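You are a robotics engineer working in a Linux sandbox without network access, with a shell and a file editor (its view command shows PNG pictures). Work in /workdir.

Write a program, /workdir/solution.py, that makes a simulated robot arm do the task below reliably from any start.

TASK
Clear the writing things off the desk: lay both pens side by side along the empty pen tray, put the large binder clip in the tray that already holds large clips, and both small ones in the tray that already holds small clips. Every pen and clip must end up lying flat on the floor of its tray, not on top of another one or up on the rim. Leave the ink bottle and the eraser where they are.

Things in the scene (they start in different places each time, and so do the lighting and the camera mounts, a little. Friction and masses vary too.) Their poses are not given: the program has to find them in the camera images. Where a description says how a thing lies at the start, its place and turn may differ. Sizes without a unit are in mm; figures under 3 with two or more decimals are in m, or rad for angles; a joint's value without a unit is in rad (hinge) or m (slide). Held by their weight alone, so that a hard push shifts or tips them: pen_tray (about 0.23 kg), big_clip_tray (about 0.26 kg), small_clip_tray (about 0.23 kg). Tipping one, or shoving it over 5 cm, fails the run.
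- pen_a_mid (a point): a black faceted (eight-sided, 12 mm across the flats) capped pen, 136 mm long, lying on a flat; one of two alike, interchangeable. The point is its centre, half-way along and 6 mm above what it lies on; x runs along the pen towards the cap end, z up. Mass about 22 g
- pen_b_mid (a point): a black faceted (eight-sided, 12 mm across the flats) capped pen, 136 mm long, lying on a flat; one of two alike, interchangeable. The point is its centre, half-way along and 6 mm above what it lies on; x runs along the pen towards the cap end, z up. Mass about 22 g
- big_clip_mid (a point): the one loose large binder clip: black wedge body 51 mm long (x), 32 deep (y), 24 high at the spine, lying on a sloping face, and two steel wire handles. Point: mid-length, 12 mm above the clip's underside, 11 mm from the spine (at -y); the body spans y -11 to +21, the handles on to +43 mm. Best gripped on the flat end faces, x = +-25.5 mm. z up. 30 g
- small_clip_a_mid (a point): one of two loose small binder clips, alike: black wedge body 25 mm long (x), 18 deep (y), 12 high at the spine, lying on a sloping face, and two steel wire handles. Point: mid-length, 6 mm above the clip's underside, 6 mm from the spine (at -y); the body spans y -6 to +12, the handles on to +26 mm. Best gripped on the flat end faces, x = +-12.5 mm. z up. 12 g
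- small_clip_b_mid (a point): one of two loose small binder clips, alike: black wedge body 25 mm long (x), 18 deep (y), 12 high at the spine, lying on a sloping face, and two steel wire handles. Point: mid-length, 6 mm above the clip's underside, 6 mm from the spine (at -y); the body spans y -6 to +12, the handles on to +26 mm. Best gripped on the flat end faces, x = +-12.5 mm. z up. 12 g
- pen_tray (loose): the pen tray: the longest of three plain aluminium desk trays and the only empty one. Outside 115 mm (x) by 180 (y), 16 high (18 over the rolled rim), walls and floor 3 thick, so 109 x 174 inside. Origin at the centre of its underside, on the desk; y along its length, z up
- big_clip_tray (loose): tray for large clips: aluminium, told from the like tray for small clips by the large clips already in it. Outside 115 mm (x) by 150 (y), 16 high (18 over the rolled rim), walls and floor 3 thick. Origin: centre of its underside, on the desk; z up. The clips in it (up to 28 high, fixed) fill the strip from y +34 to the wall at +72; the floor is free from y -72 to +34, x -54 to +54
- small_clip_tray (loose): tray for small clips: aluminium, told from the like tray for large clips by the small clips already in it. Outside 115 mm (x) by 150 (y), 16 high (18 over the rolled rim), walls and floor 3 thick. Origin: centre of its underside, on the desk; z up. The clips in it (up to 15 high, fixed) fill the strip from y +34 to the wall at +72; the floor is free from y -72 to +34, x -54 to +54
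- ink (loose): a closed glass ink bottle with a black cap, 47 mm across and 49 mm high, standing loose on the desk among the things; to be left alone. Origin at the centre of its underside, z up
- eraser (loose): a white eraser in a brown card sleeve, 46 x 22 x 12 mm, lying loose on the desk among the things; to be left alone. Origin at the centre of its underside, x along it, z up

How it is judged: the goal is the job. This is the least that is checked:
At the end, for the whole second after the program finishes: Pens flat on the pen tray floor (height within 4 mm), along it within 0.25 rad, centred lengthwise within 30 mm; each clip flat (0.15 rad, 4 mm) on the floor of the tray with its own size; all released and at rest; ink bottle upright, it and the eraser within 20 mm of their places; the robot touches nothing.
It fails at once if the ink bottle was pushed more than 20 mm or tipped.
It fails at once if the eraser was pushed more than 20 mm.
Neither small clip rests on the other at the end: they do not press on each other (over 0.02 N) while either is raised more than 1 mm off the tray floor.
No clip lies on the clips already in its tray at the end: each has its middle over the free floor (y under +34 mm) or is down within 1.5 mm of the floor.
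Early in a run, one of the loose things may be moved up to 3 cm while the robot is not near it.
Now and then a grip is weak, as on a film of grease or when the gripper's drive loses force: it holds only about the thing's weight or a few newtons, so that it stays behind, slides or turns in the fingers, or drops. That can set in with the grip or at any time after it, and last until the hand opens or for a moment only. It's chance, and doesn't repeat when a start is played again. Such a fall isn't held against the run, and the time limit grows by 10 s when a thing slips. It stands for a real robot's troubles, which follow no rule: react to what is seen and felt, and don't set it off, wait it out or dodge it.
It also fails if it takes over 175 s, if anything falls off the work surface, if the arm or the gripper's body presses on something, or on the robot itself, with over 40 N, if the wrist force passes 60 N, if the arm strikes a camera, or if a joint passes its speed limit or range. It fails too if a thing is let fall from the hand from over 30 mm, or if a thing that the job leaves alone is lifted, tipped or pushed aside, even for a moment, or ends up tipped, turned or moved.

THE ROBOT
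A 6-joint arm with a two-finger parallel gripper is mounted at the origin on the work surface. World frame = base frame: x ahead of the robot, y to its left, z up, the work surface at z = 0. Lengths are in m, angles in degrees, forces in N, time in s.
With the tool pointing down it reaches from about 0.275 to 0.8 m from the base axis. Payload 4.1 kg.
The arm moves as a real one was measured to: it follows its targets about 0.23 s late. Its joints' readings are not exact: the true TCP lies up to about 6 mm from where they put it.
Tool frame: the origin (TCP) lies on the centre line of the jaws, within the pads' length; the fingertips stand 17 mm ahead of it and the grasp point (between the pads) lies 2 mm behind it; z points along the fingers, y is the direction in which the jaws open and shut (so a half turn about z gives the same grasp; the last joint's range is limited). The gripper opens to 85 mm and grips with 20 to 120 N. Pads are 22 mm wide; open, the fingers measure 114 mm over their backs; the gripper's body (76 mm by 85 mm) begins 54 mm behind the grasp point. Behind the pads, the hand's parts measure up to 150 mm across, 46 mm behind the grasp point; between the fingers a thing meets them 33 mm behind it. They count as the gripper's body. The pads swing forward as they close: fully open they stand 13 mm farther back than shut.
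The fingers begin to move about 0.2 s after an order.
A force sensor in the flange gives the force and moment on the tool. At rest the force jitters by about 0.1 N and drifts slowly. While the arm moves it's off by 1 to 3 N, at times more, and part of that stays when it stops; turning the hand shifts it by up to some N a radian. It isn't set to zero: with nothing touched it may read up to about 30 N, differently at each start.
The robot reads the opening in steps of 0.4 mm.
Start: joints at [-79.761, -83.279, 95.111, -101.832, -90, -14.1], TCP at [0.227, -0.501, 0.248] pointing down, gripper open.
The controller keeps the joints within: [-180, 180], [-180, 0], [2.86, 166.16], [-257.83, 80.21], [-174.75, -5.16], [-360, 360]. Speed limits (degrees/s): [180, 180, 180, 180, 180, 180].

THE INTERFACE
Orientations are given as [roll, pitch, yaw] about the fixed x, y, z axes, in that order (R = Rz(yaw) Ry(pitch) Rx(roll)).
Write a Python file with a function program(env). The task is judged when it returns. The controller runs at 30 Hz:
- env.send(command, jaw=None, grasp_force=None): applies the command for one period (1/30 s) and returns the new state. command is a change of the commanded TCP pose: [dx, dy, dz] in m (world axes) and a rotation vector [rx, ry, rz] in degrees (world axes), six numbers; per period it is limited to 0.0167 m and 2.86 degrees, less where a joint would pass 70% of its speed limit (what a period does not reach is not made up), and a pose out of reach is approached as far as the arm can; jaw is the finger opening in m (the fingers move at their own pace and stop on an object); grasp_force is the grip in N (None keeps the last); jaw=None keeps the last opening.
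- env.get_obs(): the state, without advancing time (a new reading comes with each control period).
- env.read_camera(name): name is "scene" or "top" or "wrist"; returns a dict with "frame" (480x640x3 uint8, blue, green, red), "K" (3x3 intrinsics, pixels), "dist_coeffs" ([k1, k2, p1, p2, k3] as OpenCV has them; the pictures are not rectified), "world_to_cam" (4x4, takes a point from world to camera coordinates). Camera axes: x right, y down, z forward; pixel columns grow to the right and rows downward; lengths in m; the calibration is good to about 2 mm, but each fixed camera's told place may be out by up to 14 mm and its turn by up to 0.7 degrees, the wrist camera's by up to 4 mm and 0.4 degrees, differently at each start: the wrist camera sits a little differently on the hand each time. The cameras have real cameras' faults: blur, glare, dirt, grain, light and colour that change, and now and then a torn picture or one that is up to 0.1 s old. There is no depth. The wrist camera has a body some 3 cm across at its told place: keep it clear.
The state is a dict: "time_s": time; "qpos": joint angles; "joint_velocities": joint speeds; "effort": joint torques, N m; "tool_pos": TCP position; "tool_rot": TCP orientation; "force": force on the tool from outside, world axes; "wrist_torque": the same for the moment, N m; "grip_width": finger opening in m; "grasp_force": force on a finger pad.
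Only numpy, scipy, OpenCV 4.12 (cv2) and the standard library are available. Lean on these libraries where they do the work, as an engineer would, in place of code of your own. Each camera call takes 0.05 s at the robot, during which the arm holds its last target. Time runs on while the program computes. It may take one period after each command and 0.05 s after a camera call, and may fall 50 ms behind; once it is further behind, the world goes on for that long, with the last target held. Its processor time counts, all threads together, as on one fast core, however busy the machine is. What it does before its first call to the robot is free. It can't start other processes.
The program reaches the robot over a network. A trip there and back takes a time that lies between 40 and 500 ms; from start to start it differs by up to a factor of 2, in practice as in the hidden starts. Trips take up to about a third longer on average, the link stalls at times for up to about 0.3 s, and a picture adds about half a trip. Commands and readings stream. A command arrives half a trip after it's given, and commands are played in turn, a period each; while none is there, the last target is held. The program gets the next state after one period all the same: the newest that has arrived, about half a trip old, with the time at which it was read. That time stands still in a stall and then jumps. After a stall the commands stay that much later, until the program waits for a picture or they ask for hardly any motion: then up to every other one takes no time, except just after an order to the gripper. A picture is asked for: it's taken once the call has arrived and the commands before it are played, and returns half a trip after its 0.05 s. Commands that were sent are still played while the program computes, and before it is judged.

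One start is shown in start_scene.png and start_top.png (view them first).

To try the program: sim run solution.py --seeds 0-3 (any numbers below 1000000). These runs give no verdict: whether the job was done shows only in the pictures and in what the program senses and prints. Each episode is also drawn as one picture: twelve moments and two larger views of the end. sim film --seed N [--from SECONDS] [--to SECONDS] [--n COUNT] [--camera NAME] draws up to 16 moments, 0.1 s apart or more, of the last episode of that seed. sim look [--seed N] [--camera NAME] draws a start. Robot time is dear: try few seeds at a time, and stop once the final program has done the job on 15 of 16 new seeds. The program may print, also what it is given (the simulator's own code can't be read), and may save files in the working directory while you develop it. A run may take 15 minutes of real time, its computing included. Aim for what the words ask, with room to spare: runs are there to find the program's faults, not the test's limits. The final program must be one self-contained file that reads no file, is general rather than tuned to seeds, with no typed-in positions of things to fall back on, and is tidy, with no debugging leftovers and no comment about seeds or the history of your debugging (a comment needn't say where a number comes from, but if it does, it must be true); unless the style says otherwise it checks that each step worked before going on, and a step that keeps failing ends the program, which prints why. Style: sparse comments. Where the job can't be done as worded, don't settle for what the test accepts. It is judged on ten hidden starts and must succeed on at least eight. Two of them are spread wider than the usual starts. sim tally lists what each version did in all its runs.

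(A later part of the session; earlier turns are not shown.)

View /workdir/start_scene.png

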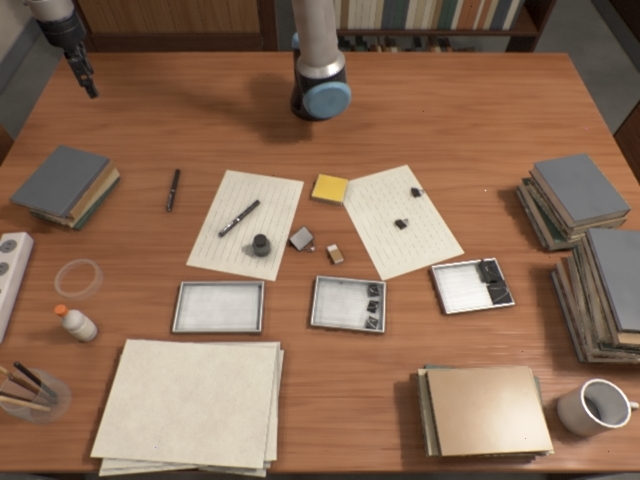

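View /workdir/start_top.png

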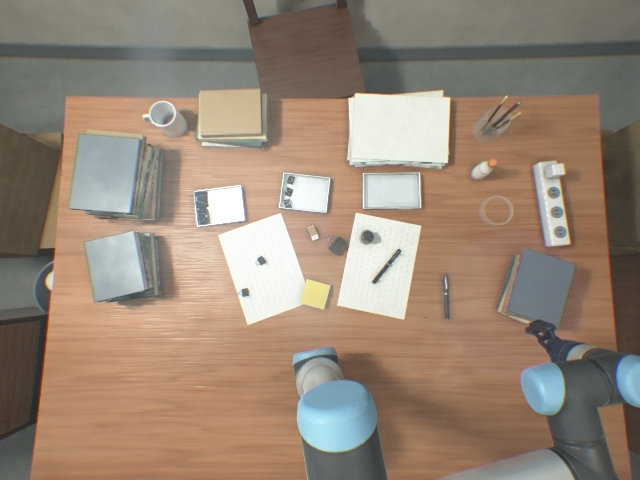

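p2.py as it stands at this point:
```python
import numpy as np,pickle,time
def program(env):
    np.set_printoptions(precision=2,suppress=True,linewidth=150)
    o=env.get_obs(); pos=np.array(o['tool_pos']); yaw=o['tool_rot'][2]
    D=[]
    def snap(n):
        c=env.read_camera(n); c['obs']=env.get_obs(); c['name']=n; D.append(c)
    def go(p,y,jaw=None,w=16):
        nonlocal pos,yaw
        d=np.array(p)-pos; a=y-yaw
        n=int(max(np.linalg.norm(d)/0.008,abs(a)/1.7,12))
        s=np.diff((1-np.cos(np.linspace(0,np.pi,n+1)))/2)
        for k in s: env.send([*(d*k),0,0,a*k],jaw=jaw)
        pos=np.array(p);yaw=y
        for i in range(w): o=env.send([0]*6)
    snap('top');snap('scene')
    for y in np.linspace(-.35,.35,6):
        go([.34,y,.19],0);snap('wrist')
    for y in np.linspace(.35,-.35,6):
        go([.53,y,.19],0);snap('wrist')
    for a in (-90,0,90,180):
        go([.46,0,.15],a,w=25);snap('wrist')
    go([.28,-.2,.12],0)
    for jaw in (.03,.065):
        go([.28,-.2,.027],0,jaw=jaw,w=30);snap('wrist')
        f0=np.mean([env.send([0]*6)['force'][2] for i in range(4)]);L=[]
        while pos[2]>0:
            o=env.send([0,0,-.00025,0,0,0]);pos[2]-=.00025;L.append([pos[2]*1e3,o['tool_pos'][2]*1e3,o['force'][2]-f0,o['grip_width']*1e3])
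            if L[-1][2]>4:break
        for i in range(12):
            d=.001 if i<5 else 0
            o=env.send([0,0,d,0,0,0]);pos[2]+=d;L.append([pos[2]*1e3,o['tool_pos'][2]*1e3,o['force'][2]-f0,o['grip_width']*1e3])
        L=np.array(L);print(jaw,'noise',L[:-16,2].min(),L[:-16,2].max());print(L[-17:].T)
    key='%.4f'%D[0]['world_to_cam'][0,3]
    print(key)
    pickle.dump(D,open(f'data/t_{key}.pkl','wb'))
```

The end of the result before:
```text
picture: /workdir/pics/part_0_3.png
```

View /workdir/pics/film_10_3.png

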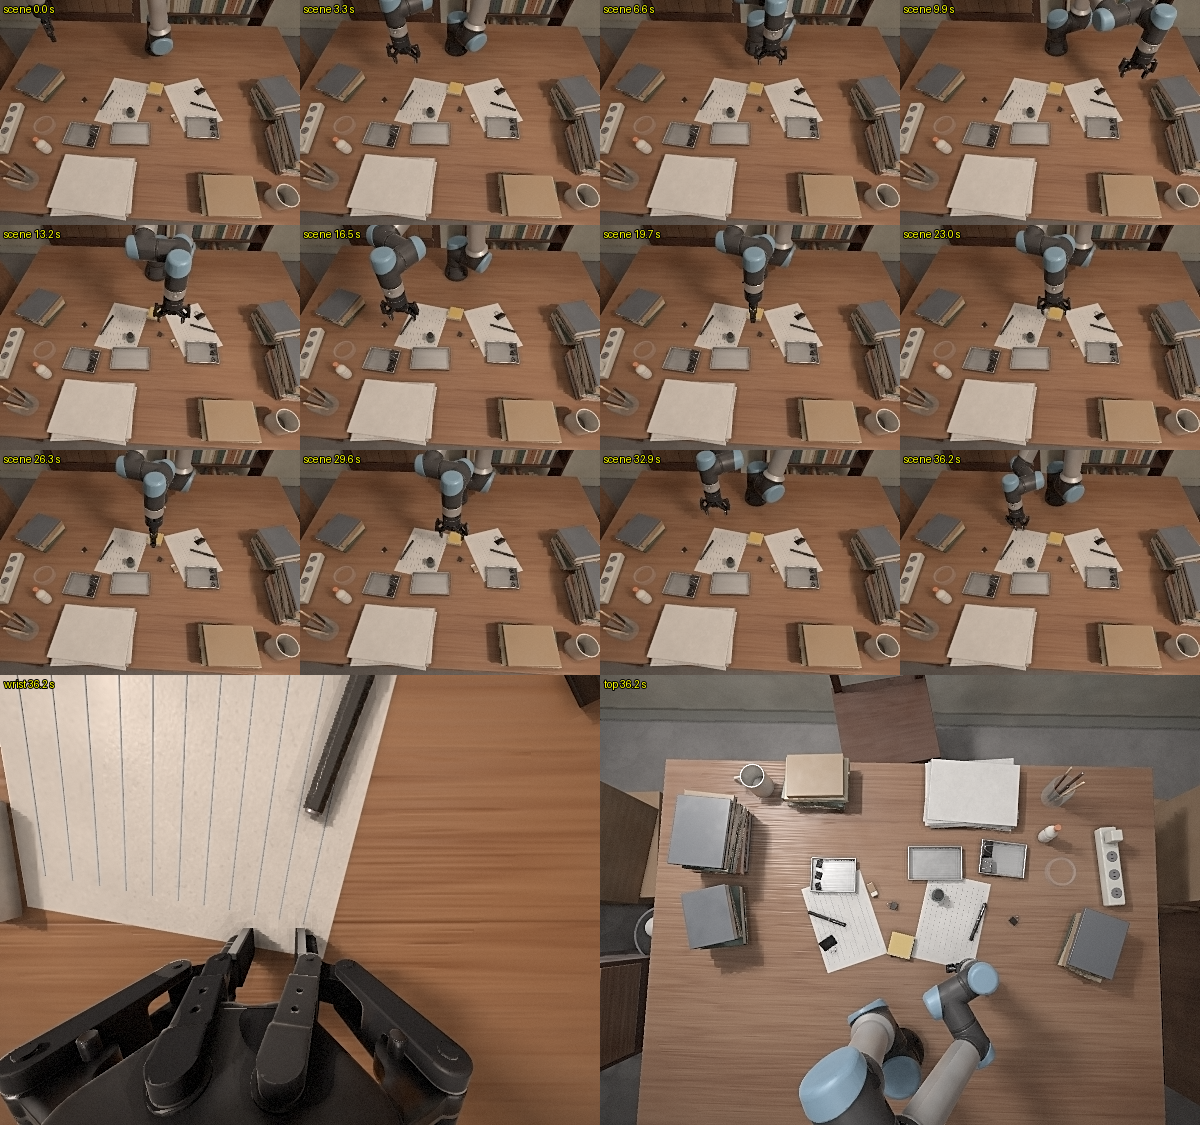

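```bash
cd /workdir; python3 - <<'E'
s=open('p2.py').read()
a=s.index("    key=");tail=s[a:];s=s[:a]
s=s.replace("    go([.28,-.2,.12],0)\n",tail+"    go([.28,-.2,.12],0)\n").replace(".00025",".00005").replace("go([.28,-.2,.027]","go([.28,-.2,.022 if jaw<.05 else pos[2]-.004]").replace("L[-1][2]>4","abs(L[-1][2])>3")
s+="    "+tail.replace("\n    ","\n        ")
open('p2.py','w').write(s)
E
sim run p2.py --seeds 3 | tee log.txt
```

```text
seed 3: ran (45.28 s)
  peaks (forces smoothed over 0.04 s; joint_speed as a share of its limit): {'wrist_N': 16.25, 'joint_speed': 0.58}
  printed:
    -0.0073
    0.03 noise -0.3531297982493107 0.3194639494880034
    [[18.9  18.85 18.8  18.75 18.7  19.7  20.7  21.7  22.7  23.7  23.7  23.7  23.7  23.7  23.7  23.7  23.7 ]
     [19.44 19.4  19.36 19.33 19.31 19.29 19.28 19.24 19.21 19.21 19.21 19.21 19.21 19.21 19.21 20.14 20.59]
     [ 0.14  0.14  1.27  2.45  4.39  6.21  7.1   8.83 11.33 13.29 13.29 13.29 13.29 13.29 13.29 -0.32 -0.15]
     [30.02 30.02 30.02 30.02 30.02 30.02 30.02 30.02 30.02 30.02 30.02 30.02 30.02 30.02 30.02 30.02 30.02]]
    -0.0073
    0.065 noise -0.2183943636670877 0.7496754864273035
    [[13.15 13.1  13.05 13.   12.95 13.95 14.95 15.95 16.95 17.95 17.95 17.95 17.95 17.95 17.95 17.95 17.95]
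     [13.73 13.69 13.65 13.61 13.58 13.57 13.55 13.52 13.5  13.48 13.44 13.42 13.45 13.56 13.77 14.17 14.68]
     [ 0.16  0.14  1.36  2.82  4.76  6.61  7.38  8.86 11.6  12.62 15.16 15.56 14.18  5.37 -0.29 -0.48  0.1 ]
     [65.17 65.17 65.17 65.17 65.17 65.17 65.17 65.17 65.17 65.17 65.17 65.17 65.17 65.17 65.17 65.17 65.17]]
    -0.0073
seed 3 drawn, picture: /workdir/pics/film_11_3.png
1 run
```

```bash
cd /workdir; mv data/t_-0.0073.pkl data/t3.pkl; cat > geo.py <<'E'
"""Clear the pens and binder clips off the desk into their trays."""
from dataclasses import dataclass, replace
from itertools import combinations

import cv2
import numpy as np
from scipy.optimize import least_squares, minimize
from scipy.spatial.transform import Rotation

cv2.setNumThreads(1)

# Arm and hand, m.
SHOULDER_Z, UPPER_ARM, FOREARM = 0.163, 0.425, 0.392
WRIST_SIDE, WRIST_AHEAD, WRIST_ABOVE = 0.134, 0.100, 0.256
OPEN, PAD_WIDTH, PAD_THICK, PAD_LENGTH = 0.085, 0.022, 0.007, 0.037
# The part of the wrist picture that the open hand does not hide.
CLEAR_VIEW = np.array([(3, 3), (636, 3), (636, 390), (510, 390), (470, 312), (425, 308), (385, 268),
                       (345, 268), (345, 335), (238, 335), (238, 268), (190, 268), (150, 300), (3, 340)])


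# ---------------------------------------------------------------- geometry

def transform(rotvec=(0, 0, 0), shift=(0, 0, 0)):
    T = np.eye(4)
    T[:3, :3] = cv2.Rodrigues(np.asarray(rotvec, float))[0]
    T[:3, 3] = shift
    return T


def apply(T, points):
    return points @ T[:3, :3].T + T[:3, 3]


def turn(yaw):
    c, s = np.cos(yaw), np.sin(yaw)
    return np.array([[c, -s], [s, c]])


def wrap(angle, period=2 * np.pi):
    return (angle + period / 2) % period - period / 2


def tip_reach(width):
    """How far the fingertips stand ahead of the TCP at this opening."""
    return np.sqrt(0.05715 ** 2 - (width / 2 - 0.0057) ** 2) - 0.0399


def arm_error(tcp, offsets):
    """World transform from the reported to the true hand (pointing down), for offsets of joints 2 to 6."""
    radius = np.hypot(tcp[0], tcp[1])
    pan = np.arctan2(tcp[1], tcp[0]) - np.arcsin(WRIST_SIDE / radius)
    out, side, up = transform((0, 0, pan))[:3, :3].T
    r = np.sqrt(radius ** 2 - WRIST_SIDE ** 2) - WRIST_AHEAD
    h = tcp[2] + WRIST_ABOVE - SHOULDER_Z
    span = np.hypot(r, h)
    lift = np.arctan2(h, r) + np.arccos(min(1, (UPPER_ARM ** 2 + span ** 2 - FOREARM ** 2) / (2 * UPPER_ARM * span)))
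    shoulder = SHOULDER_Z * up
    pivots = np.array([shoulder, shoulder + UPPER_ARM * (np.cos(lift) * out + np.sin(lift) * up),
                       shoulder + r * out + h * up, tcp + WRIST_ABOVE * up, tcp])
    spins = np.array([side, side, side, out, up]) * offsets[:, None]
    return transform(spins.sum(0), np.cross(pivots, spins).sum(0))


def sample(image, pixels):
    """Bilinear look-up at an array of pixels of any shape; zero outside the picture."""
    flat = pixels.reshape(-1, pixels.shape[-2], 2).astype(np.float32)
    return cv2.remap(image, flat, None, cv2.INTER_LINEAR).reshape(pixels.shape[:-1] + image.shape[2:])


class Grid:
    """A raster on the desk: rows along x, columns along y."""

    def __init__(self, low, high, step):
        self.low, self.step = np.array(low), step
        self.xy = np.stack(np.meshgrid(np.arange(low[0], high[0], step), np.arange(low[1], high[1], step),
                                       indexing="ij"), -1)
        self.shape = self.xy.shape[:2]

    def to_world(self, pixels):
        return np.asarray(pixels)[..., ::-1] * self.step + self.low

    def to_pixels(self, xy):
        return ((xy - self.low) / self.step)[..., ::-1]


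class View:
    """One picture from the wrist camera."""
    clear = cv2.fillPoly(np.zeros((480, 640), np.float32), [CLEAR_VIEW], 1)

    def __init__(self, shot):
        self.K = np.array(shot["K"])
        self.told = np.linalg.inv(shot["world_to_cam"])
        self.pose = self.told
        frame = cv2.medianBlur(shot["frame"], 3).astype(np.float32)
        self.image = frame / max(np.median(frame[:260:4, ::4, 2]), 5)
        self.tone = np.log(self.image + 0.2)

    def project(self, points):
        p = (points - self.pose[:3, 3]) @ (self.pose[:3, :3] @ self.K.T)
        return p[..., :2] / np.maximum(p[..., 2:], 0.01)

    def ground(self, pixels, z=0.0):
        rays = np.c_[pixels, np.ones(len(pixels))] @ (self.pose[:3, :3] @ np.linalg.inv(self.K)).T
        return self.pose[:2, 3] + rays[:, :2] * (z - self.pose[2, 3]) / rays[:, 2:]

    def flatten(self, image, grid, z):
        """The picture as it falls on the grid at height z."""
        plane = np.c_[(0, grid.step, 0), (grid.step, 0, 0), np.r_[grid.low, z] - self.pose[:3, 3]]
        return cv2.warpPerspective(image, self.K @ self.pose[:3, :3].T @ plane, grid.shape[::-1],
                                   flags=cv2.INTER_LINEAR | cv2.WARP_INVERSE_MAP)


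# ---------------------------------------------------------------- calibration

class Calibration:
    """Joint offsets and wrist camera mount, from the desk's texture and the outline of the pads."""
    SPREAD = np.array([0.003] * 5 + [0.004] * 3 + [0.003] * 3)

    def __init__(self, mount):
        self.mount, self.unmount = mount, np.linalg.inv(mount)
        self.params = np.zeros(11)

    def true_mount(self):
        return self.mount @ transform(self.params[5:8], self.params[8:])

    def correct(self, view):
        tool = view.told @ self.unmount
        view.pose = arm_error(tool[:3, 3], self.params[:5]) @ tool @ self.true_mount()
        return view

    def tcp_error(self, tcp):
        return apply(arm_error(tcp, self.params[:5]), tcp) - tcp

    def hand_pixels(self, points, K):
        p = apply(np.linalg.inv(self.true_mount()), points) @ K.T
        return p[:, :2] / p[:, 2:]

    def pad_edges(self, views):
        """Points on the outline of the open pads, their outward normals and where the picture has them."""
        K, tip, half = views[0].K, tip_reach(OPEN), PAD_WIDTH / 2
        points, normals = [], []
        for s in (-1, 1):
            inner, outer = s * OPEN / 2, s * (OPEN / 2 + PAD_THICK)
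            chain = np.array([(half, outer, tip - 0.012), (half, outer, tip), (half, inner, tip),
                              (-half, inner, tip), (-half, inner, tip - 0.02)])
            for a, b, d in zip(chain, chain[1:], np.diff(self.hand_pixels(chain, K), axis=0)):
                points += [a + t * (b - a) for t in np.linspace(0.3, 0.7, 4)]
                normals += [s * np.array([-d[1], d[0]]) / np.linalg.norm(d)] * 4
        points, normals = np.array(points), np.array(normals)
        grey = np.sort([v.image[..., 1] for v in views], 0)[-len(views) // 2:].mean(0)

        def contrast(pixels):
            return sample(grey, pixels + normals) - sample(grey, pixels - normals)

        shifts = np.mgrid[-14:15, -14:15].reshape(2, -1).T[:, None]
        pixels = self.hand_pixels(points, K) + shifts
        pixels = pixels[np.sqrt(contrast(pixels).clip(0)).sum(1).argmax()]
        along = np.linspace(-3, 3, 61)
        profile = contrast(pixels + along[:, None, None] * normals)
        weight = (profile - 0.6 * profile.max(0)).clip(0) + 1e-9
        return points, normals, pixels + (along @ weight / weight.sum(0))[:, None] * normals

    @staticmethod
    def desk_matches(views):
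        """Patches of desk seen in two views, each with a weight for the directions in which it has texture."""
        grid = Grid((0.15, -0.55), (0.8, 0.55), 0.0015)
        flat, seen, matches = [], [], []
        for view in views:
            tone = view.tone[..., 1]
            detail = cv2.GaussianBlur(tone, (0, 0), 0.8) - cv2.GaussianBlur(tone, (0, 0), 3)
            detail /= np.sqrt(cv2.GaussianBlur(detail ** 2, (0, 0), 5)) + 0.01
            flat.append((128 + 50 * view.flatten(detail, grid, 0)).clip(0, 255).astype(np.uint8))
            seen.append(cv2.erode(view.flatten(view.clear, grid, 0), np.ones((29, 29))) > 0.99)
        for i, j in combinations(range(len(views)), 2):
            rows, cols = (16 * k for k in np.nonzero((seen[i] & seen[j])[::16, ::16]))
            if np.linalg.norm(views[i].pose[:2, 3] - views[j].pose[:2, 3]) > 0.26 or len(rows) < 20:
                continue
            a = np.c_[cols, rows].astype(np.float32)
            b, found, _ = cv2.calcOpticalFlowPyrLK(flat[i], flat[j], a, None, winSize=(25, 25), maxLevel=1)
            window = np.mgrid[-12:13, -12:13].T.reshape(-1, 2)
            pa, pb = (sample(flat[k], p[:, None] + window) - 128.0 for k, p in ((i, a), (j, b)))
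            alike = (pa * pb).sum(1) / np.sqrt((pa ** 2).sum(1) * (pb ** 2).sum(1) + 1)
            good = (found[:, 0] > 0) & (alike > 0.7) & (np.linalg.norm(a - b, axis=1) < 6)
            if not good.any():
                continue
            slopes = np.stack(np.gradient((pa + pb)[good].reshape(-1, 25, 25), axis=(1, 2)), -1).reshape(-1, 625, 2)
            tensor = slopes.transpose(0, 2, 1) @ slopes
            tensor /= np.trace(tensor, axis1=1, axis2=2)[:, None, None]
            ua, ub = (views[k].project(np.c_[grid.to_world(p[good]), np.zeros(good.sum())]) for k, p in ((i, a), (j, b)))
            matches.append((views[i], views[j], ua, ub, tensor))
        return matches

    def solve(self, views, W=1):
        points, normals, edges = self.pad_edges(views)
        matches = self.desk_matches(views)

        def misfit(x):
            self.params = x * self.SPREAD
            for view in views:
                self.correct(view)
            desk = np.vstack([np.einsum("nij,nj->ni", w, a.ground(ua) - b.ground(ub)) for a, b, ua, ub, w in matches])
            return desk, ((self.hand_pixels(points, views[0].K) - edges) * normals).sum(1)

        def residuals(x):
            desk, pads = misfit(x)
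            return np.r_[desk.ravel() / 0.0003, W*pads / 0.5, x / 2, x / 2, x / 2, x / 2]

        x = np.zeros(11)
        for scale in (4, 1):
            x = least_squares(residuals, x, loss="cauchy", f_scale=scale, max_nfev=8).x
        desk, pads = misfit(x)
        self.dbg=desk,pads
        return len(desk), np.median(np.linalg.norm(desk, axis=1)), np.median(abs(pads))
E
cat > lib.py <<'E'
import pickle,time,numpy as np,cv2
from scipy.spatial.transform import Rotation as R
np.set_printoptions(precision=2,suppress=True,linewidth=170)
def load(n): return [c for c in pickle.load(open(f'data/{n}.pkl','rb')) if c['name']=='wrist']
c=load('s1')[0];o=c['obs'];T=np.eye(4);T[:3,:3]=R.from_euler('xyz',o['tool_rot'],degrees=True).as_matrix();T[:3,3]=o['tool_pos']
MOUNT=np.linalg.inv(c['world_to_cam']@T)
E
cat > a1.py <<'E'
from lib import *
from geo import *
for n,sl,W in [('t3',slice(0,16),0),('t3',slice(0,16),1),('t3',slice(0,12),1)]+[(f's{s}',slice(1,11),1) for s in (1,2,5,8,9,11)]:
    V=[View(c) for c in load(n)[sl]];C=Calibration(MOUNT);t=time.process_time();r=C.solve(V,W)
    print(n,W,r,time.process_time()-t,'\n',C.params*1e3,'mount',(C.true_mount()-MOUNT)[:3,3]*1e3,'err',C.tcp_error(np.array([.28,-.2,.02]))*1e3,'\n',C.dbg[1].reshape(-1,4).mean(1))
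E
OMP_NUM_THREADS=1 python3 a1.py
```

```text
t3 0 (7138, np.float64(0.00027942776626092044), np.float64(1.3126341409508189)) 0.9706430600000001 
 [ 5.5   0.46  2.55  3.44  1.89  2.65  3.11  5.08 -1.06 -0.42  3.69] mount [-0.63 -1.06  3.66] err [-0.14  1.92 -2.15] 
 [ 6.19  2.71 -1.32 -1.29  0.63  2.91  0.26  0.55]
t3 1 (7138, np.float64(0.00027849196590001976), np.float64(1.1007367607422553)) 0.9544634299999999 
 [ 5.6   0.44  2.47  3.5  23.84  2.62 -3.04 26.12  0.49 -0.04  3.87] mount [-1.05  0.49  3.73] err [-0.2   1.97 -2.15] 
 [ 5.02  1.13 -1.35  0.01  1.09  4.43  0.26 -0.27]
t3 1 (3554, np.float64(0.00028492794346294897), np.float64(0.6571027410092591)) 0.5348993289999999 
 [ 6.17  0.77  1.56  4.05 -5.5   2.14  6.03 -2.04 -0.23 -2.37  2.6 ] mount [ 1.55 -0.23  3.17] err [-0.02  2.02 -2.38] 
 [-0.03  0.07 -2.35  0.22  3.91  0.34  1.37 -0.39]
s1 1 (2657, np.float64(0.00022181580582593592), np.float64(0.8263839821866894)) 0.41980868000000005 
 [ 5.67  3.44  0.12  3.3  -3.47  0.44  2.82  1.44  1.77 -2.68  1.32] mount [2.2  1.77 2.02] err [-0.75  2.83 -2.98] 
 [-0.04  2.09  0.28  0.85  0.04  2.11  0.7   1.04]
s2 1 (2946, np.float64(0.0002366462845697341), np.float64(0.9404280457411125)) 0.39858150999999964 
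 [ 6.8   2.97  0.12  3.67 -1.01 -2.3  -0.88 -2.38 -0.99 -3.88 -0.36] mount [ 3.82 -0.99  0.74] err [-0.61  2.8  -3.17] 
 [ 0.01  2.42  0.37  0.99 -0.01  2.44  0.94  1.14]
s5 1 (2902, np.float64(0.00019327676816780574), np.float64(0.6649547765137269)) 0.41764687 
 [ 5.78  3.13  0.68  3.95 -1.29 -1.03  2.11 -2.35 -2.42  0.8   0.1 ] mount [-0.8  -2.42 -0.13] err [-0.59  2.91 -2.96] 
 [-2.25  0.06  0.96  2.84 -0.18  0.38 -0.02  0.94]
s8 1 (3063, np.float64(0.0001690826016770109), np.float64(0.4495234109316898)) 0.40308937999999994 
 [ 7.77  1.23  1.38  3.28  0.42  1.32 -1.52 -1.93  0.31 -3.4   1.1 ] mount [2.95 0.32 2.01] err [-0.42  2.3  -3.02] 
 [ 0.91  0.03  1.37  2.21 -0.03  0.1  -0.16  0.67]
s9 1 (2753, np.float64(0.00022848859996636373), np.float64(0.4012298014222757)) 0.3853154700000001 
 [ 7.25  1.95  1.33  4.05 -1.56 -4.17  1.05  0.07 -2.52 -2.33  2.02] mount [ 1.67 -2.52  2.59] err [-0.42  2.68 -3.1 ] 
 [-0.05  1.74  0.34  0.38 -0.03  1.64  0.45  1.03]
s11 1 (3004, np.float64(0.0002208413564081705), np.float64(0.6230548937401068)) 0.4163975899999999 
 [ 5.62  3.36  0.1   3.02  0.82  0.08 -5.28  1.19 -1.37 -5.05 -1.27] mount [ 5.2  -1.37  0.2 ] err [-0.78  2.75 -2.93] 
 [-2.53 -0.01  1.18  3.62 -0.01  0.26  0.07  0.95]
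```

```bash
cd /workdir; cat > a2.py <<'E'
from lib import *
from geo import *
fs=[]
for n,sl,W in [('t3',slice(0,16),0),('t3',slice(0,12),1)]+[(f's{s}',slice(1,11),1) for s in (1,5)]:
    V=[View(c) for c in load(n)[sl]];C=Calibration(MOUNT);P,N,E=C.pad_edges(V);r=C.solve(V,W)
    g=np.sort([v.image[..., 1] for v in V], 0)[-len(V) // 2:].mean(0)
    f=cv2.cvtColor(cv2.resize((g/g.max()*255)[265:335,190:390],None,fx=8,fy=8,interpolation=cv2.INTER_CUBIC).clip(0,255).astype('u1'),cv2.COLOR_GRAY2BGR)
    q=lambda p:tuple(((p-[190,265]+.5)*8).astype(int).tolist())
    for e,p,nn in zip(E,C.hand_pixels(P,V[0].K),N):
        cv2.circle(f,q(e),2,(0,0,255),-1);cv2.circle(f,q(p),2,(0,255,0),-1);cv2.line(f,q(e),q(e+nn*2),(255,0,0))
    fs.append(f)
cv2.imwrite('m.png',np.vstack(fs[:3]))
E
python3 a2.py
```

View /workdir/m.png

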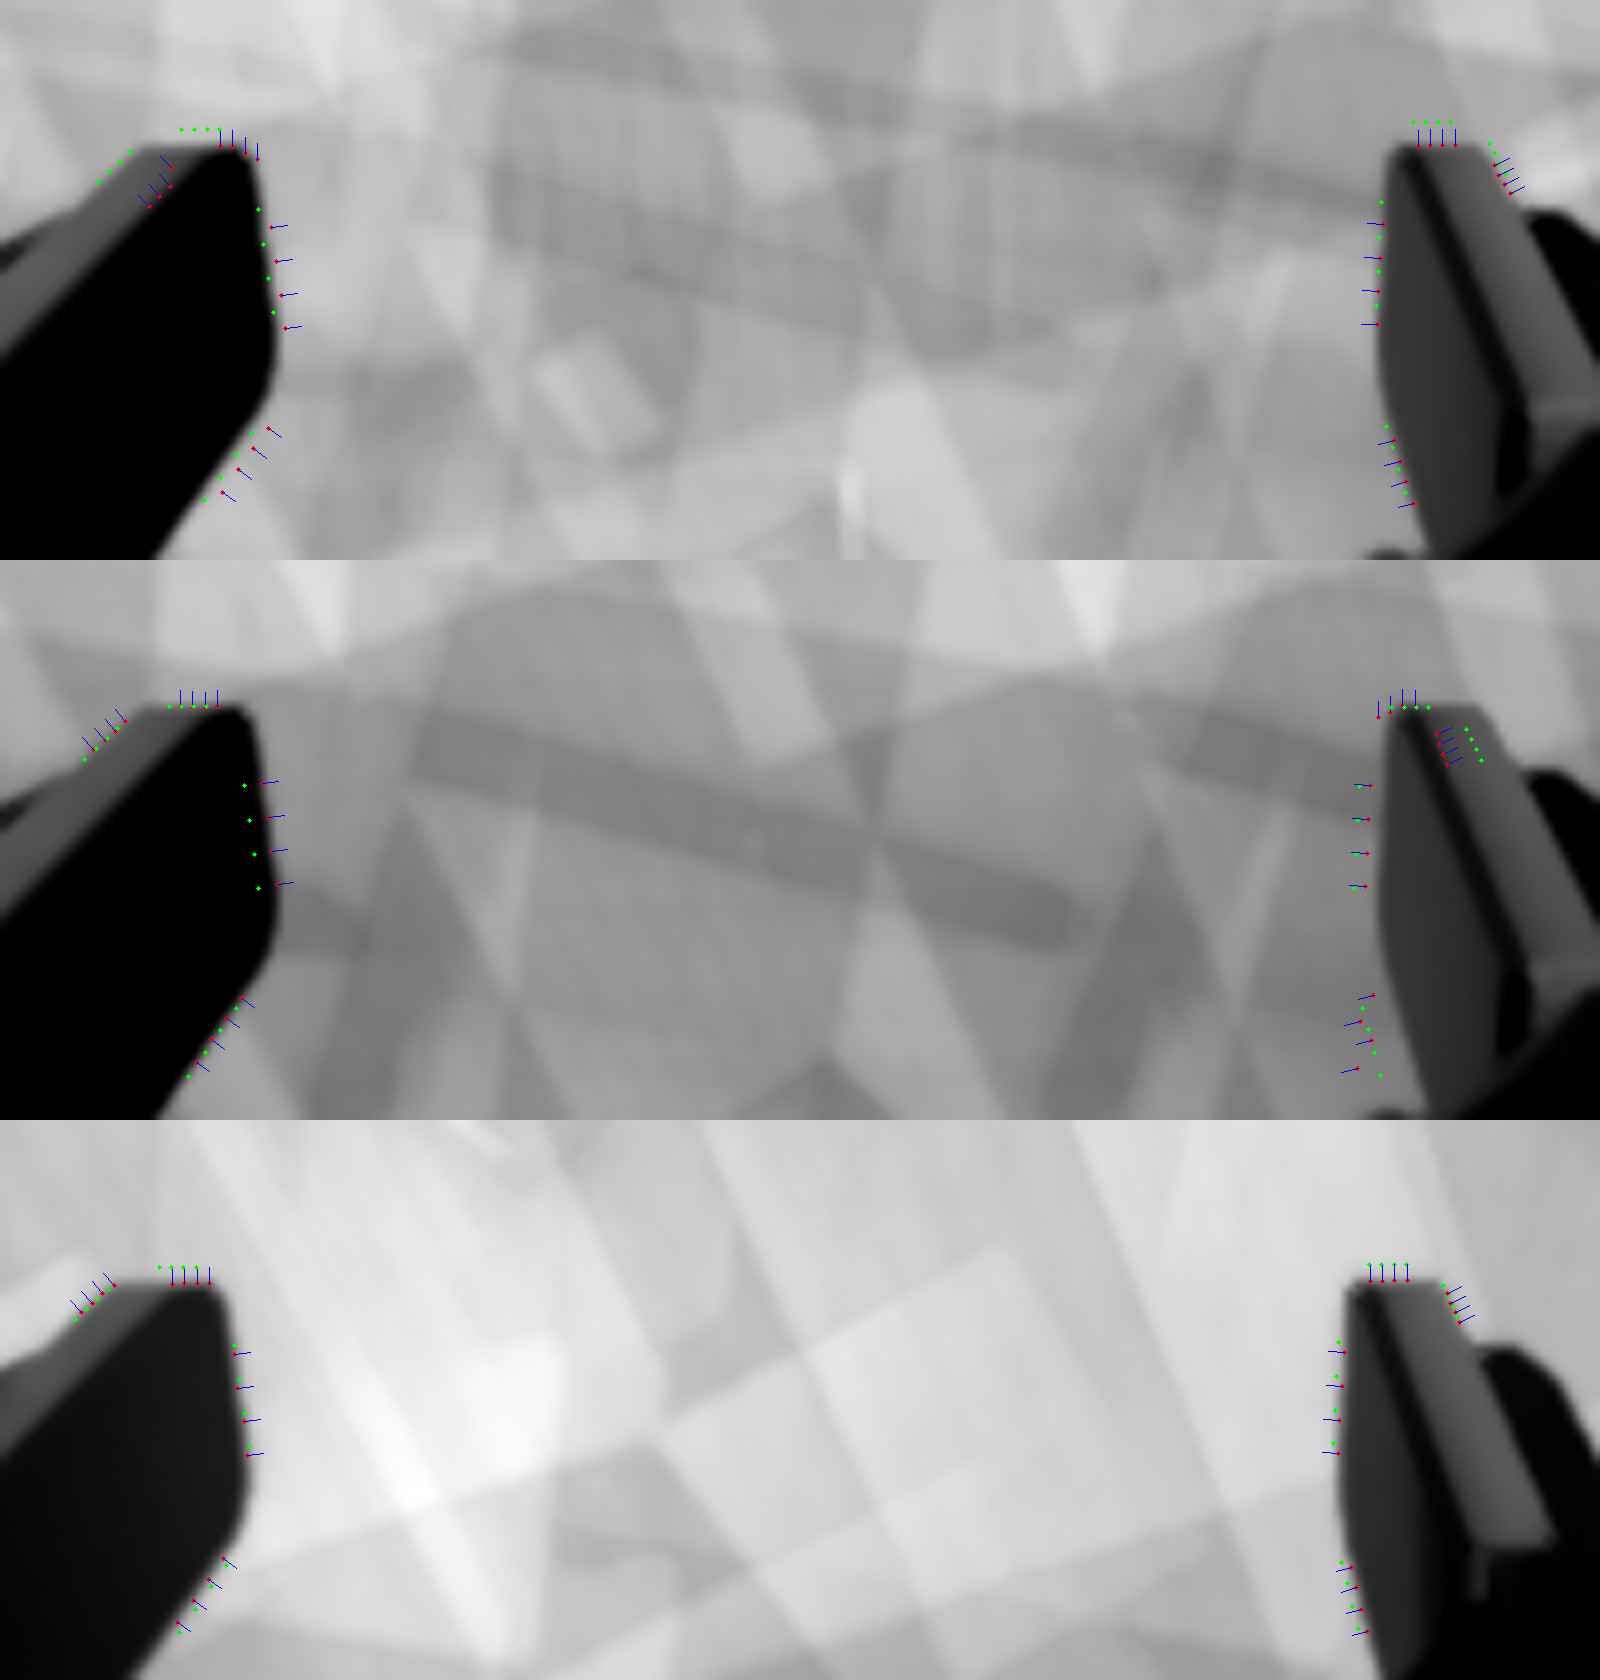

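```bash
cd /workdir; python3 - <<'E'
s=open('geo.py').read()
a=s.index("    def pad_edges");b=s.index("    @staticmethod")
s=s[:a]+'''    def pad_edges(self, grey, K, side):
        """Points on the outline of one open pad, their outward normals and where the picture has them."""
        tip, half, corner = tip_reach(OPEN), PAD_WIDTH / 2, 0.0012
        inner, outer = side * OPEN / 2, side * (OPEN / 2 + PAD_THICK)
        edges = np.array([[(half, outer, tip - 0.014), (half, outer, tip - 0.002)],
                          [(half - corner, outer, tip - corner), (half - corner, inner, tip - corner)],
                          [(half, inner, tip), (-half, inner, tip)],
                          [(-half, inner, tip - 0.002), (-half, inner, tip - 0.024)]])
        points = np.array([a + t * (b - a) for a, b in edges for t in np.linspace(0.3, 0.7, 4)])
        d = np.repeat(self.hand_pixels(edges[:, 1], K) - self.hand_pixels(edges[:, 0], K), 4, axis=0)
        normals = side * np.c_[-d[:, 1], d[:, 0]] / np.linalg.norm(d, axis=1, keepdims=True)

        def contrast(pixels):
            return sample(grey, pixels + normals) - sample(grey, pixels - normals)

        pixels = self.hand_pixels(points, K) + np.mgrid[-15:16, -15:16].reshape(2, -1).T[:, None]
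        pixels = pixels[np.sqrt(contrast(pixels).clip(0)).sum(1).argmax()]
        along = np.linspace(-3, 3, 61)
        profile = contrast(pixels + along[:, None, None] * normals)
        weight = (profile - 0.6 * profile.max(0)).clip(0) + 1e-9
        return points, normals, pixels + (along @ weight / weight.sum(0))[:, None] * normals

'''+s[b:]
s=s.replace("        points, normals, edges = self.pad_edges(views)\n","""        grey = np.sort([v.image[..., 1] for v in views], 0)[-len(views) // 2:].mean(0)
        points, normals, edges = map(np.vstack, zip(*(self.pad_edges(grey, views[0].K, s) for s in (-1, 1))))
""").replace("0.022, 0.007,","0.022, 0.0075,")
open('geo.py','w').write(s)
E
OMP_NUM_THREADS=1 python3 a1.py
python3 - <<'E'
s=open('p2.py').read()
a=s.index("    for a in (-90");b=s.index("    key=");c=s.index("    go([.28,-.2,.12]")
open('p3.py','w').write(s[:a]+s[b:c])
E
sim run p3.py --seeds 2,4,6,7,10,12,13,14 | tee log.txt | grep -v peaks
python3 - <<'E'
import re,os
for s,k in re.findall(r'seed (\d+): ran.*?printed:\s+(\S+)',open('log.txt').read(),re.S): os.rename(f'data/t_{k}.pkl',f'data/t{s}.pkl')
E
```

```text
t3 0 (7138, np.float64(0.00027942776626092044), np.float64(0.5330066270959577)) 0.9728985400000001 
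 [ 5.5   0.46  2.55  3.44  1.89  2.65  3.11  5.08 -1.06 -0.42  3.69] mount [-0.63 -1.06  3.66] err [-0.14  1.92 -2.15] 
 [ 1.01 -0.58 -0.28  0.79  1.57  0.19  0.29  0.5 ]
t3 1 (7138, np.float64(0.00027982871728923764), np.float64(0.49641717949211595)) 1.0565326600000002 
 [ 5.55  0.56  2.43  3.44 -0.45  2.63  3.78  2.84 -1.23 -0.45  3.63] mount [-0.58 -1.23  3.61] err [-0.16  1.95 -2.19] 
 [ 1.13 -0.37 -0.23  0.65  1.53  0.06  0.3   0.58]
t3 1 (3554, np.float64(0.0002851995445359354), np.float64(0.32665642728163163)) 0.5532371399999998 
 [ 6.06  0.47  1.95  4.05 -1.44  2.23  4.88  1.86 -1.66 -0.53  3.32] mount [-0.42 -1.66  3.33] err [ 0.03  1.95 -2.28] 
 [ 0.78 -0.21  0.3   0.94  1.84  0.1   0.12  0.33]
s1 1 (2657, np.float64(0.00022249469415270507), np.float64(0.3067511488697514)) 0.43662453999999995 
 [ 5.94  3.39  0.02  3.29 -2.51  0.36  2.55  2.38  1.45 -2.35  1.32] mount [1.89 1.45 1.93] err [-0.74  2.82 -3.04] 
 [ 0.36 -0.13  0.98  1.36  1.64  0.01  0.1   0.25]
s2 1 (2946, np.float64(0.0002353643179904766), np.float64(0.4667480785635799)) 0.43947982900000016 
 [ 7.12  2.92 -0.01  3.65 -1.09 -2.4  -0.87 -2.42 -0.72 -3.79 -0.46] mount [ 3.76 -0.72  0.62] err [-0.6   2.78 -3.24] 
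 [ 0.97 -0.05  0.03  0.59  0.34 -0.03  1.4   1.6 ]
s5 1 (2902, np.float64(0.00019315162704546874), np.float64(0.29564497080976)) 0.43767603000000044 
 [ 6.06  3.04  0.62  3.95 -1.12 -1.07  2.06 -2.15 -2.37  2.27  0.45] mount [-2.3  -2.37 -0.21] err [-0.58  2.88 -3.01] 
 [ 0.29 -0.25  0.95  1.52  1.78  0.07  0.08  0.27]
s8 1 (3063, np.float64(0.00016859364596143102), np.float64(0.22657840223421616)) 0.4318739100000002 
 [ 7.74  1.28  1.35  3.28  0.12  1.29 -1.45 -2.22  0.5  -1.72  1.6 ] mount [1.2  0.5  2.02] err [-0.43  2.31 -3.02] 
 [ 0.11 -0.05  1.2   1.75  1.78  0.03  0.16  0.22]
s9 1 (2753, np.float64(0.00022725912263631487), np.float64(0.5608815538691844)) 0.3992446900000006 
 [ 7.51  1.87  1.27  4.04 -1.25 -4.21  0.96  0.4  -2.53 -1.68  2.12] mount [ 1.01 -2.53  2.51] err [-0.41  2.65 -3.14] 
 [ 0.37 -0.14  0.8   1.29  1.36  0.01  0.43  0.58]
s11 1 (3004, np.float64(0.00022123665865934528), np.float64(0.21536050974494342)) 0.3973355700000001 
 [ 5.82  3.32  0.03  3.01 -0.57  0.02 -4.9  -0.13 -1.48 -3.46 -0.87] mount [ 3.57 -1.48  0.14] err [-0.77  2.74 -2.97] 
 [ 0.21 -0.07  1.2   1.95  1.96 -0.01  0.06  0.26]
seed 2: ran (19.83 s)
  printed:
    -0.0206
seed 4: ran (19.58 s)
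  printed:
    0.0028
seed 6: ran (19.62 s)
  printed:
    -0.0287
seed 7: ran (18.97 s)
  printed:
    -0.0096
seed 10: ran (19.88 s)
  printed:
    -0.0283
seed 12: ran (19.19 s)
  printed:
    -0.0073
seed 13: ran (20.16 s)
  printed:
    0.0095
seed 14: ran (19.76 s)
  printed:
    -0.0185
seed 2 drawn, picture: /workdir/pics/film_19_2.png
seed 4 drawn, picture: /workdir/pics/film_19_4.png
seed 6 drawn, picture: /workdir/pics/film_19_6.png
seed 7 drawn, picture: /workdir/pics/film_19_7.png
seed 10 drawn, picture: /workdir/pics/film_19_10.png
seed 12 drawn, picture: /workdir/pics/film_19_12.png
seed 13 drawn, picture: /workdir/pics/film_19_13.png
seed 14 drawn, picture: /workdir/pics/film_19_14.png
8 run
```

```bash
cd /workdir; sed -i 's|PAD_WIDTH / 2, 0.0012|PAD_WIDTH / 2, 0.0008|; s|(along @ weight / weight.sum(0))\[:, None\]|(along @ weight / weight.sum(0) + BLEED)[:, None]|; s|^# The part of the wrist|BLEED = 0.75  # pixels by which blur eats into a dark outline\n&|' geo.py
cat > a3.py <<'E'
from lib import *
from geo import *
import warnings;warnings.simplefilter('ignore')
ms=[]
for s in (2,3,4,6,7,10,12,13,14):
    V=[View(c) for c in load(f't{s}')[:12]];C=Calibration(MOUNT);r=C.solve(V)
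    print(s,np.array(r)*[1,1e3,1],C.params*1e3,'err',C.tcp_error(np.array([.28,-.2,.02]))*1e3,C.tcp_error(np.array([.65,.2,.02]))*1e3,C.dbg[1].reshape(-1,4).mean(1))
    g=Grid((.22,-.52),(.8,.52),.0015)
    st=[np.where(v.flatten(v.clear,g,.006)[...,None]>.99,v.flatten(v.image,g,.006),np.nan) for v in V]
    M=np.nan_to_num(np.nanmedian(st,0))
    F=M[...,2]-.5*M[...,0]
    bg=cv2.morphologyEx(cv2.GaussianBlur(F,(0,0),1.5),cv2.MORPH_CLOSE,np.ones((41,41)))
    ms.append(np.hstack([M*110,np.repeat((F/bg*220)[...,None],3,2)]).clip(0,255).astype('u1'))
cv2.imwrite('m.png',np.vstack(ms[:5]));cv2.imwrite('m2.png',np.vstack(ms[5:]))
E
python3 a3.py
```

View /workdir/m.png

View /workdir/m2.png

```text
2 [3607.      0.22    0.1 ] [ 6.7   1.73  1.24  3.95 -1.   -0.21 -0.84 -2.16 -1.1  -3.47 -0.09] err [-0.32  2.47 -2.84] [-2.24  0.8  -5.32] [-0.06 -0.06 -0.51  0.05  0.17  0.08 -0.12  0.06]
3 [3554.      0.28    0.15] [ 6.45  1.36  0.71  4.08 -2.29  1.95  5.16  1.03 -1.49 -0.74  2.78] err [-0.09  2.16 -2.58] [-1.89  0.87 -4.95] [-0.04 -0.09 -0.47  0.11  0.35  0.08 -0.06  0.14]
4 [4198.      0.2     0.17] [ 6.54 -0.62  3.62  3.17 -1.02  2.32  1.15  5.64 -0.6   1.07 -0.89] err [-0.1   1.72 -2.23] [-1.66  0.66 -4.47] [ 0.06 -0.19 -0.97  0.07  0.35 -0.06 -0.17  0.21]
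6 [2983.      0.27    0.14] [ 7.65  1.21  0.98  3.38 -2.15  2.    3.06  2.68 -2.18 -1.34  3.65] err [-0.33  2.2  -2.93] [-2.04  0.68 -5.7 ] [-0.19  0.25 -0.25  0.1   0.04  0.1  -0.06  0.1 ]
7 [3960.      0.26    0.12] [ 7.31 -0.92  3.02  3.75 -2.1   3.67 -0.63  3.91  0.75 -0.64  2.26] err [ 0.14  1.62 -2.31] [-1.49  0.83 -4.8 ] [ 0.11 -0.2  -0.69  0.04  0.28 -0.02 -0.19  0.08]
10 [3722.      0.19    0.14] [ 7.02  1.91  0.97  2.91 -1.89  0.47  3.54  3.26  1.51 -2.31 -1.23] err [-0.59  2.4  -2.97] [-2.28  0.53 -5.58] [-0.12  0.02 -0.49 -0.04  0.09  0.04 -0.19  0.04]
12 [3630.      0.24    0.12] [ 7.36  0.71  1.69  3.23 -1.4   0.63  4.62  0.5  -0.93 -0.07  3.89] err [-0.29  2.06 -2.74] [-1.94  0.65 -5.37] [-0.23 -0.06 -0.58 -0.08  0.22  0.09 -0.07  0.09]
13 [3201.      0.29    0.15] [ 6.64  0.66  2.22  3.98 -2.71 -3.72 -1.3  -1.68 -2.44 -1.85  3.26] err [-0.12  2.16 -2.56] [-1.96  0.84 -4.93] [-0.23 -0.21 -0.7  -0.08  0.29  0.17 -0.07  0.1 ]
14 [3134.      0.27    0.11] [ 7.23  0.28  2.24  3.17 -0.57 -1.61  3.64  2.1  -1.95 -2.78  1.78] err [-0.24  1.94 -2.61] [-1.85  0.64 -5.16] [ 0.03 -0.17 -0.72 -0.02  0.24 -0.01 -0.17  0.09]
```

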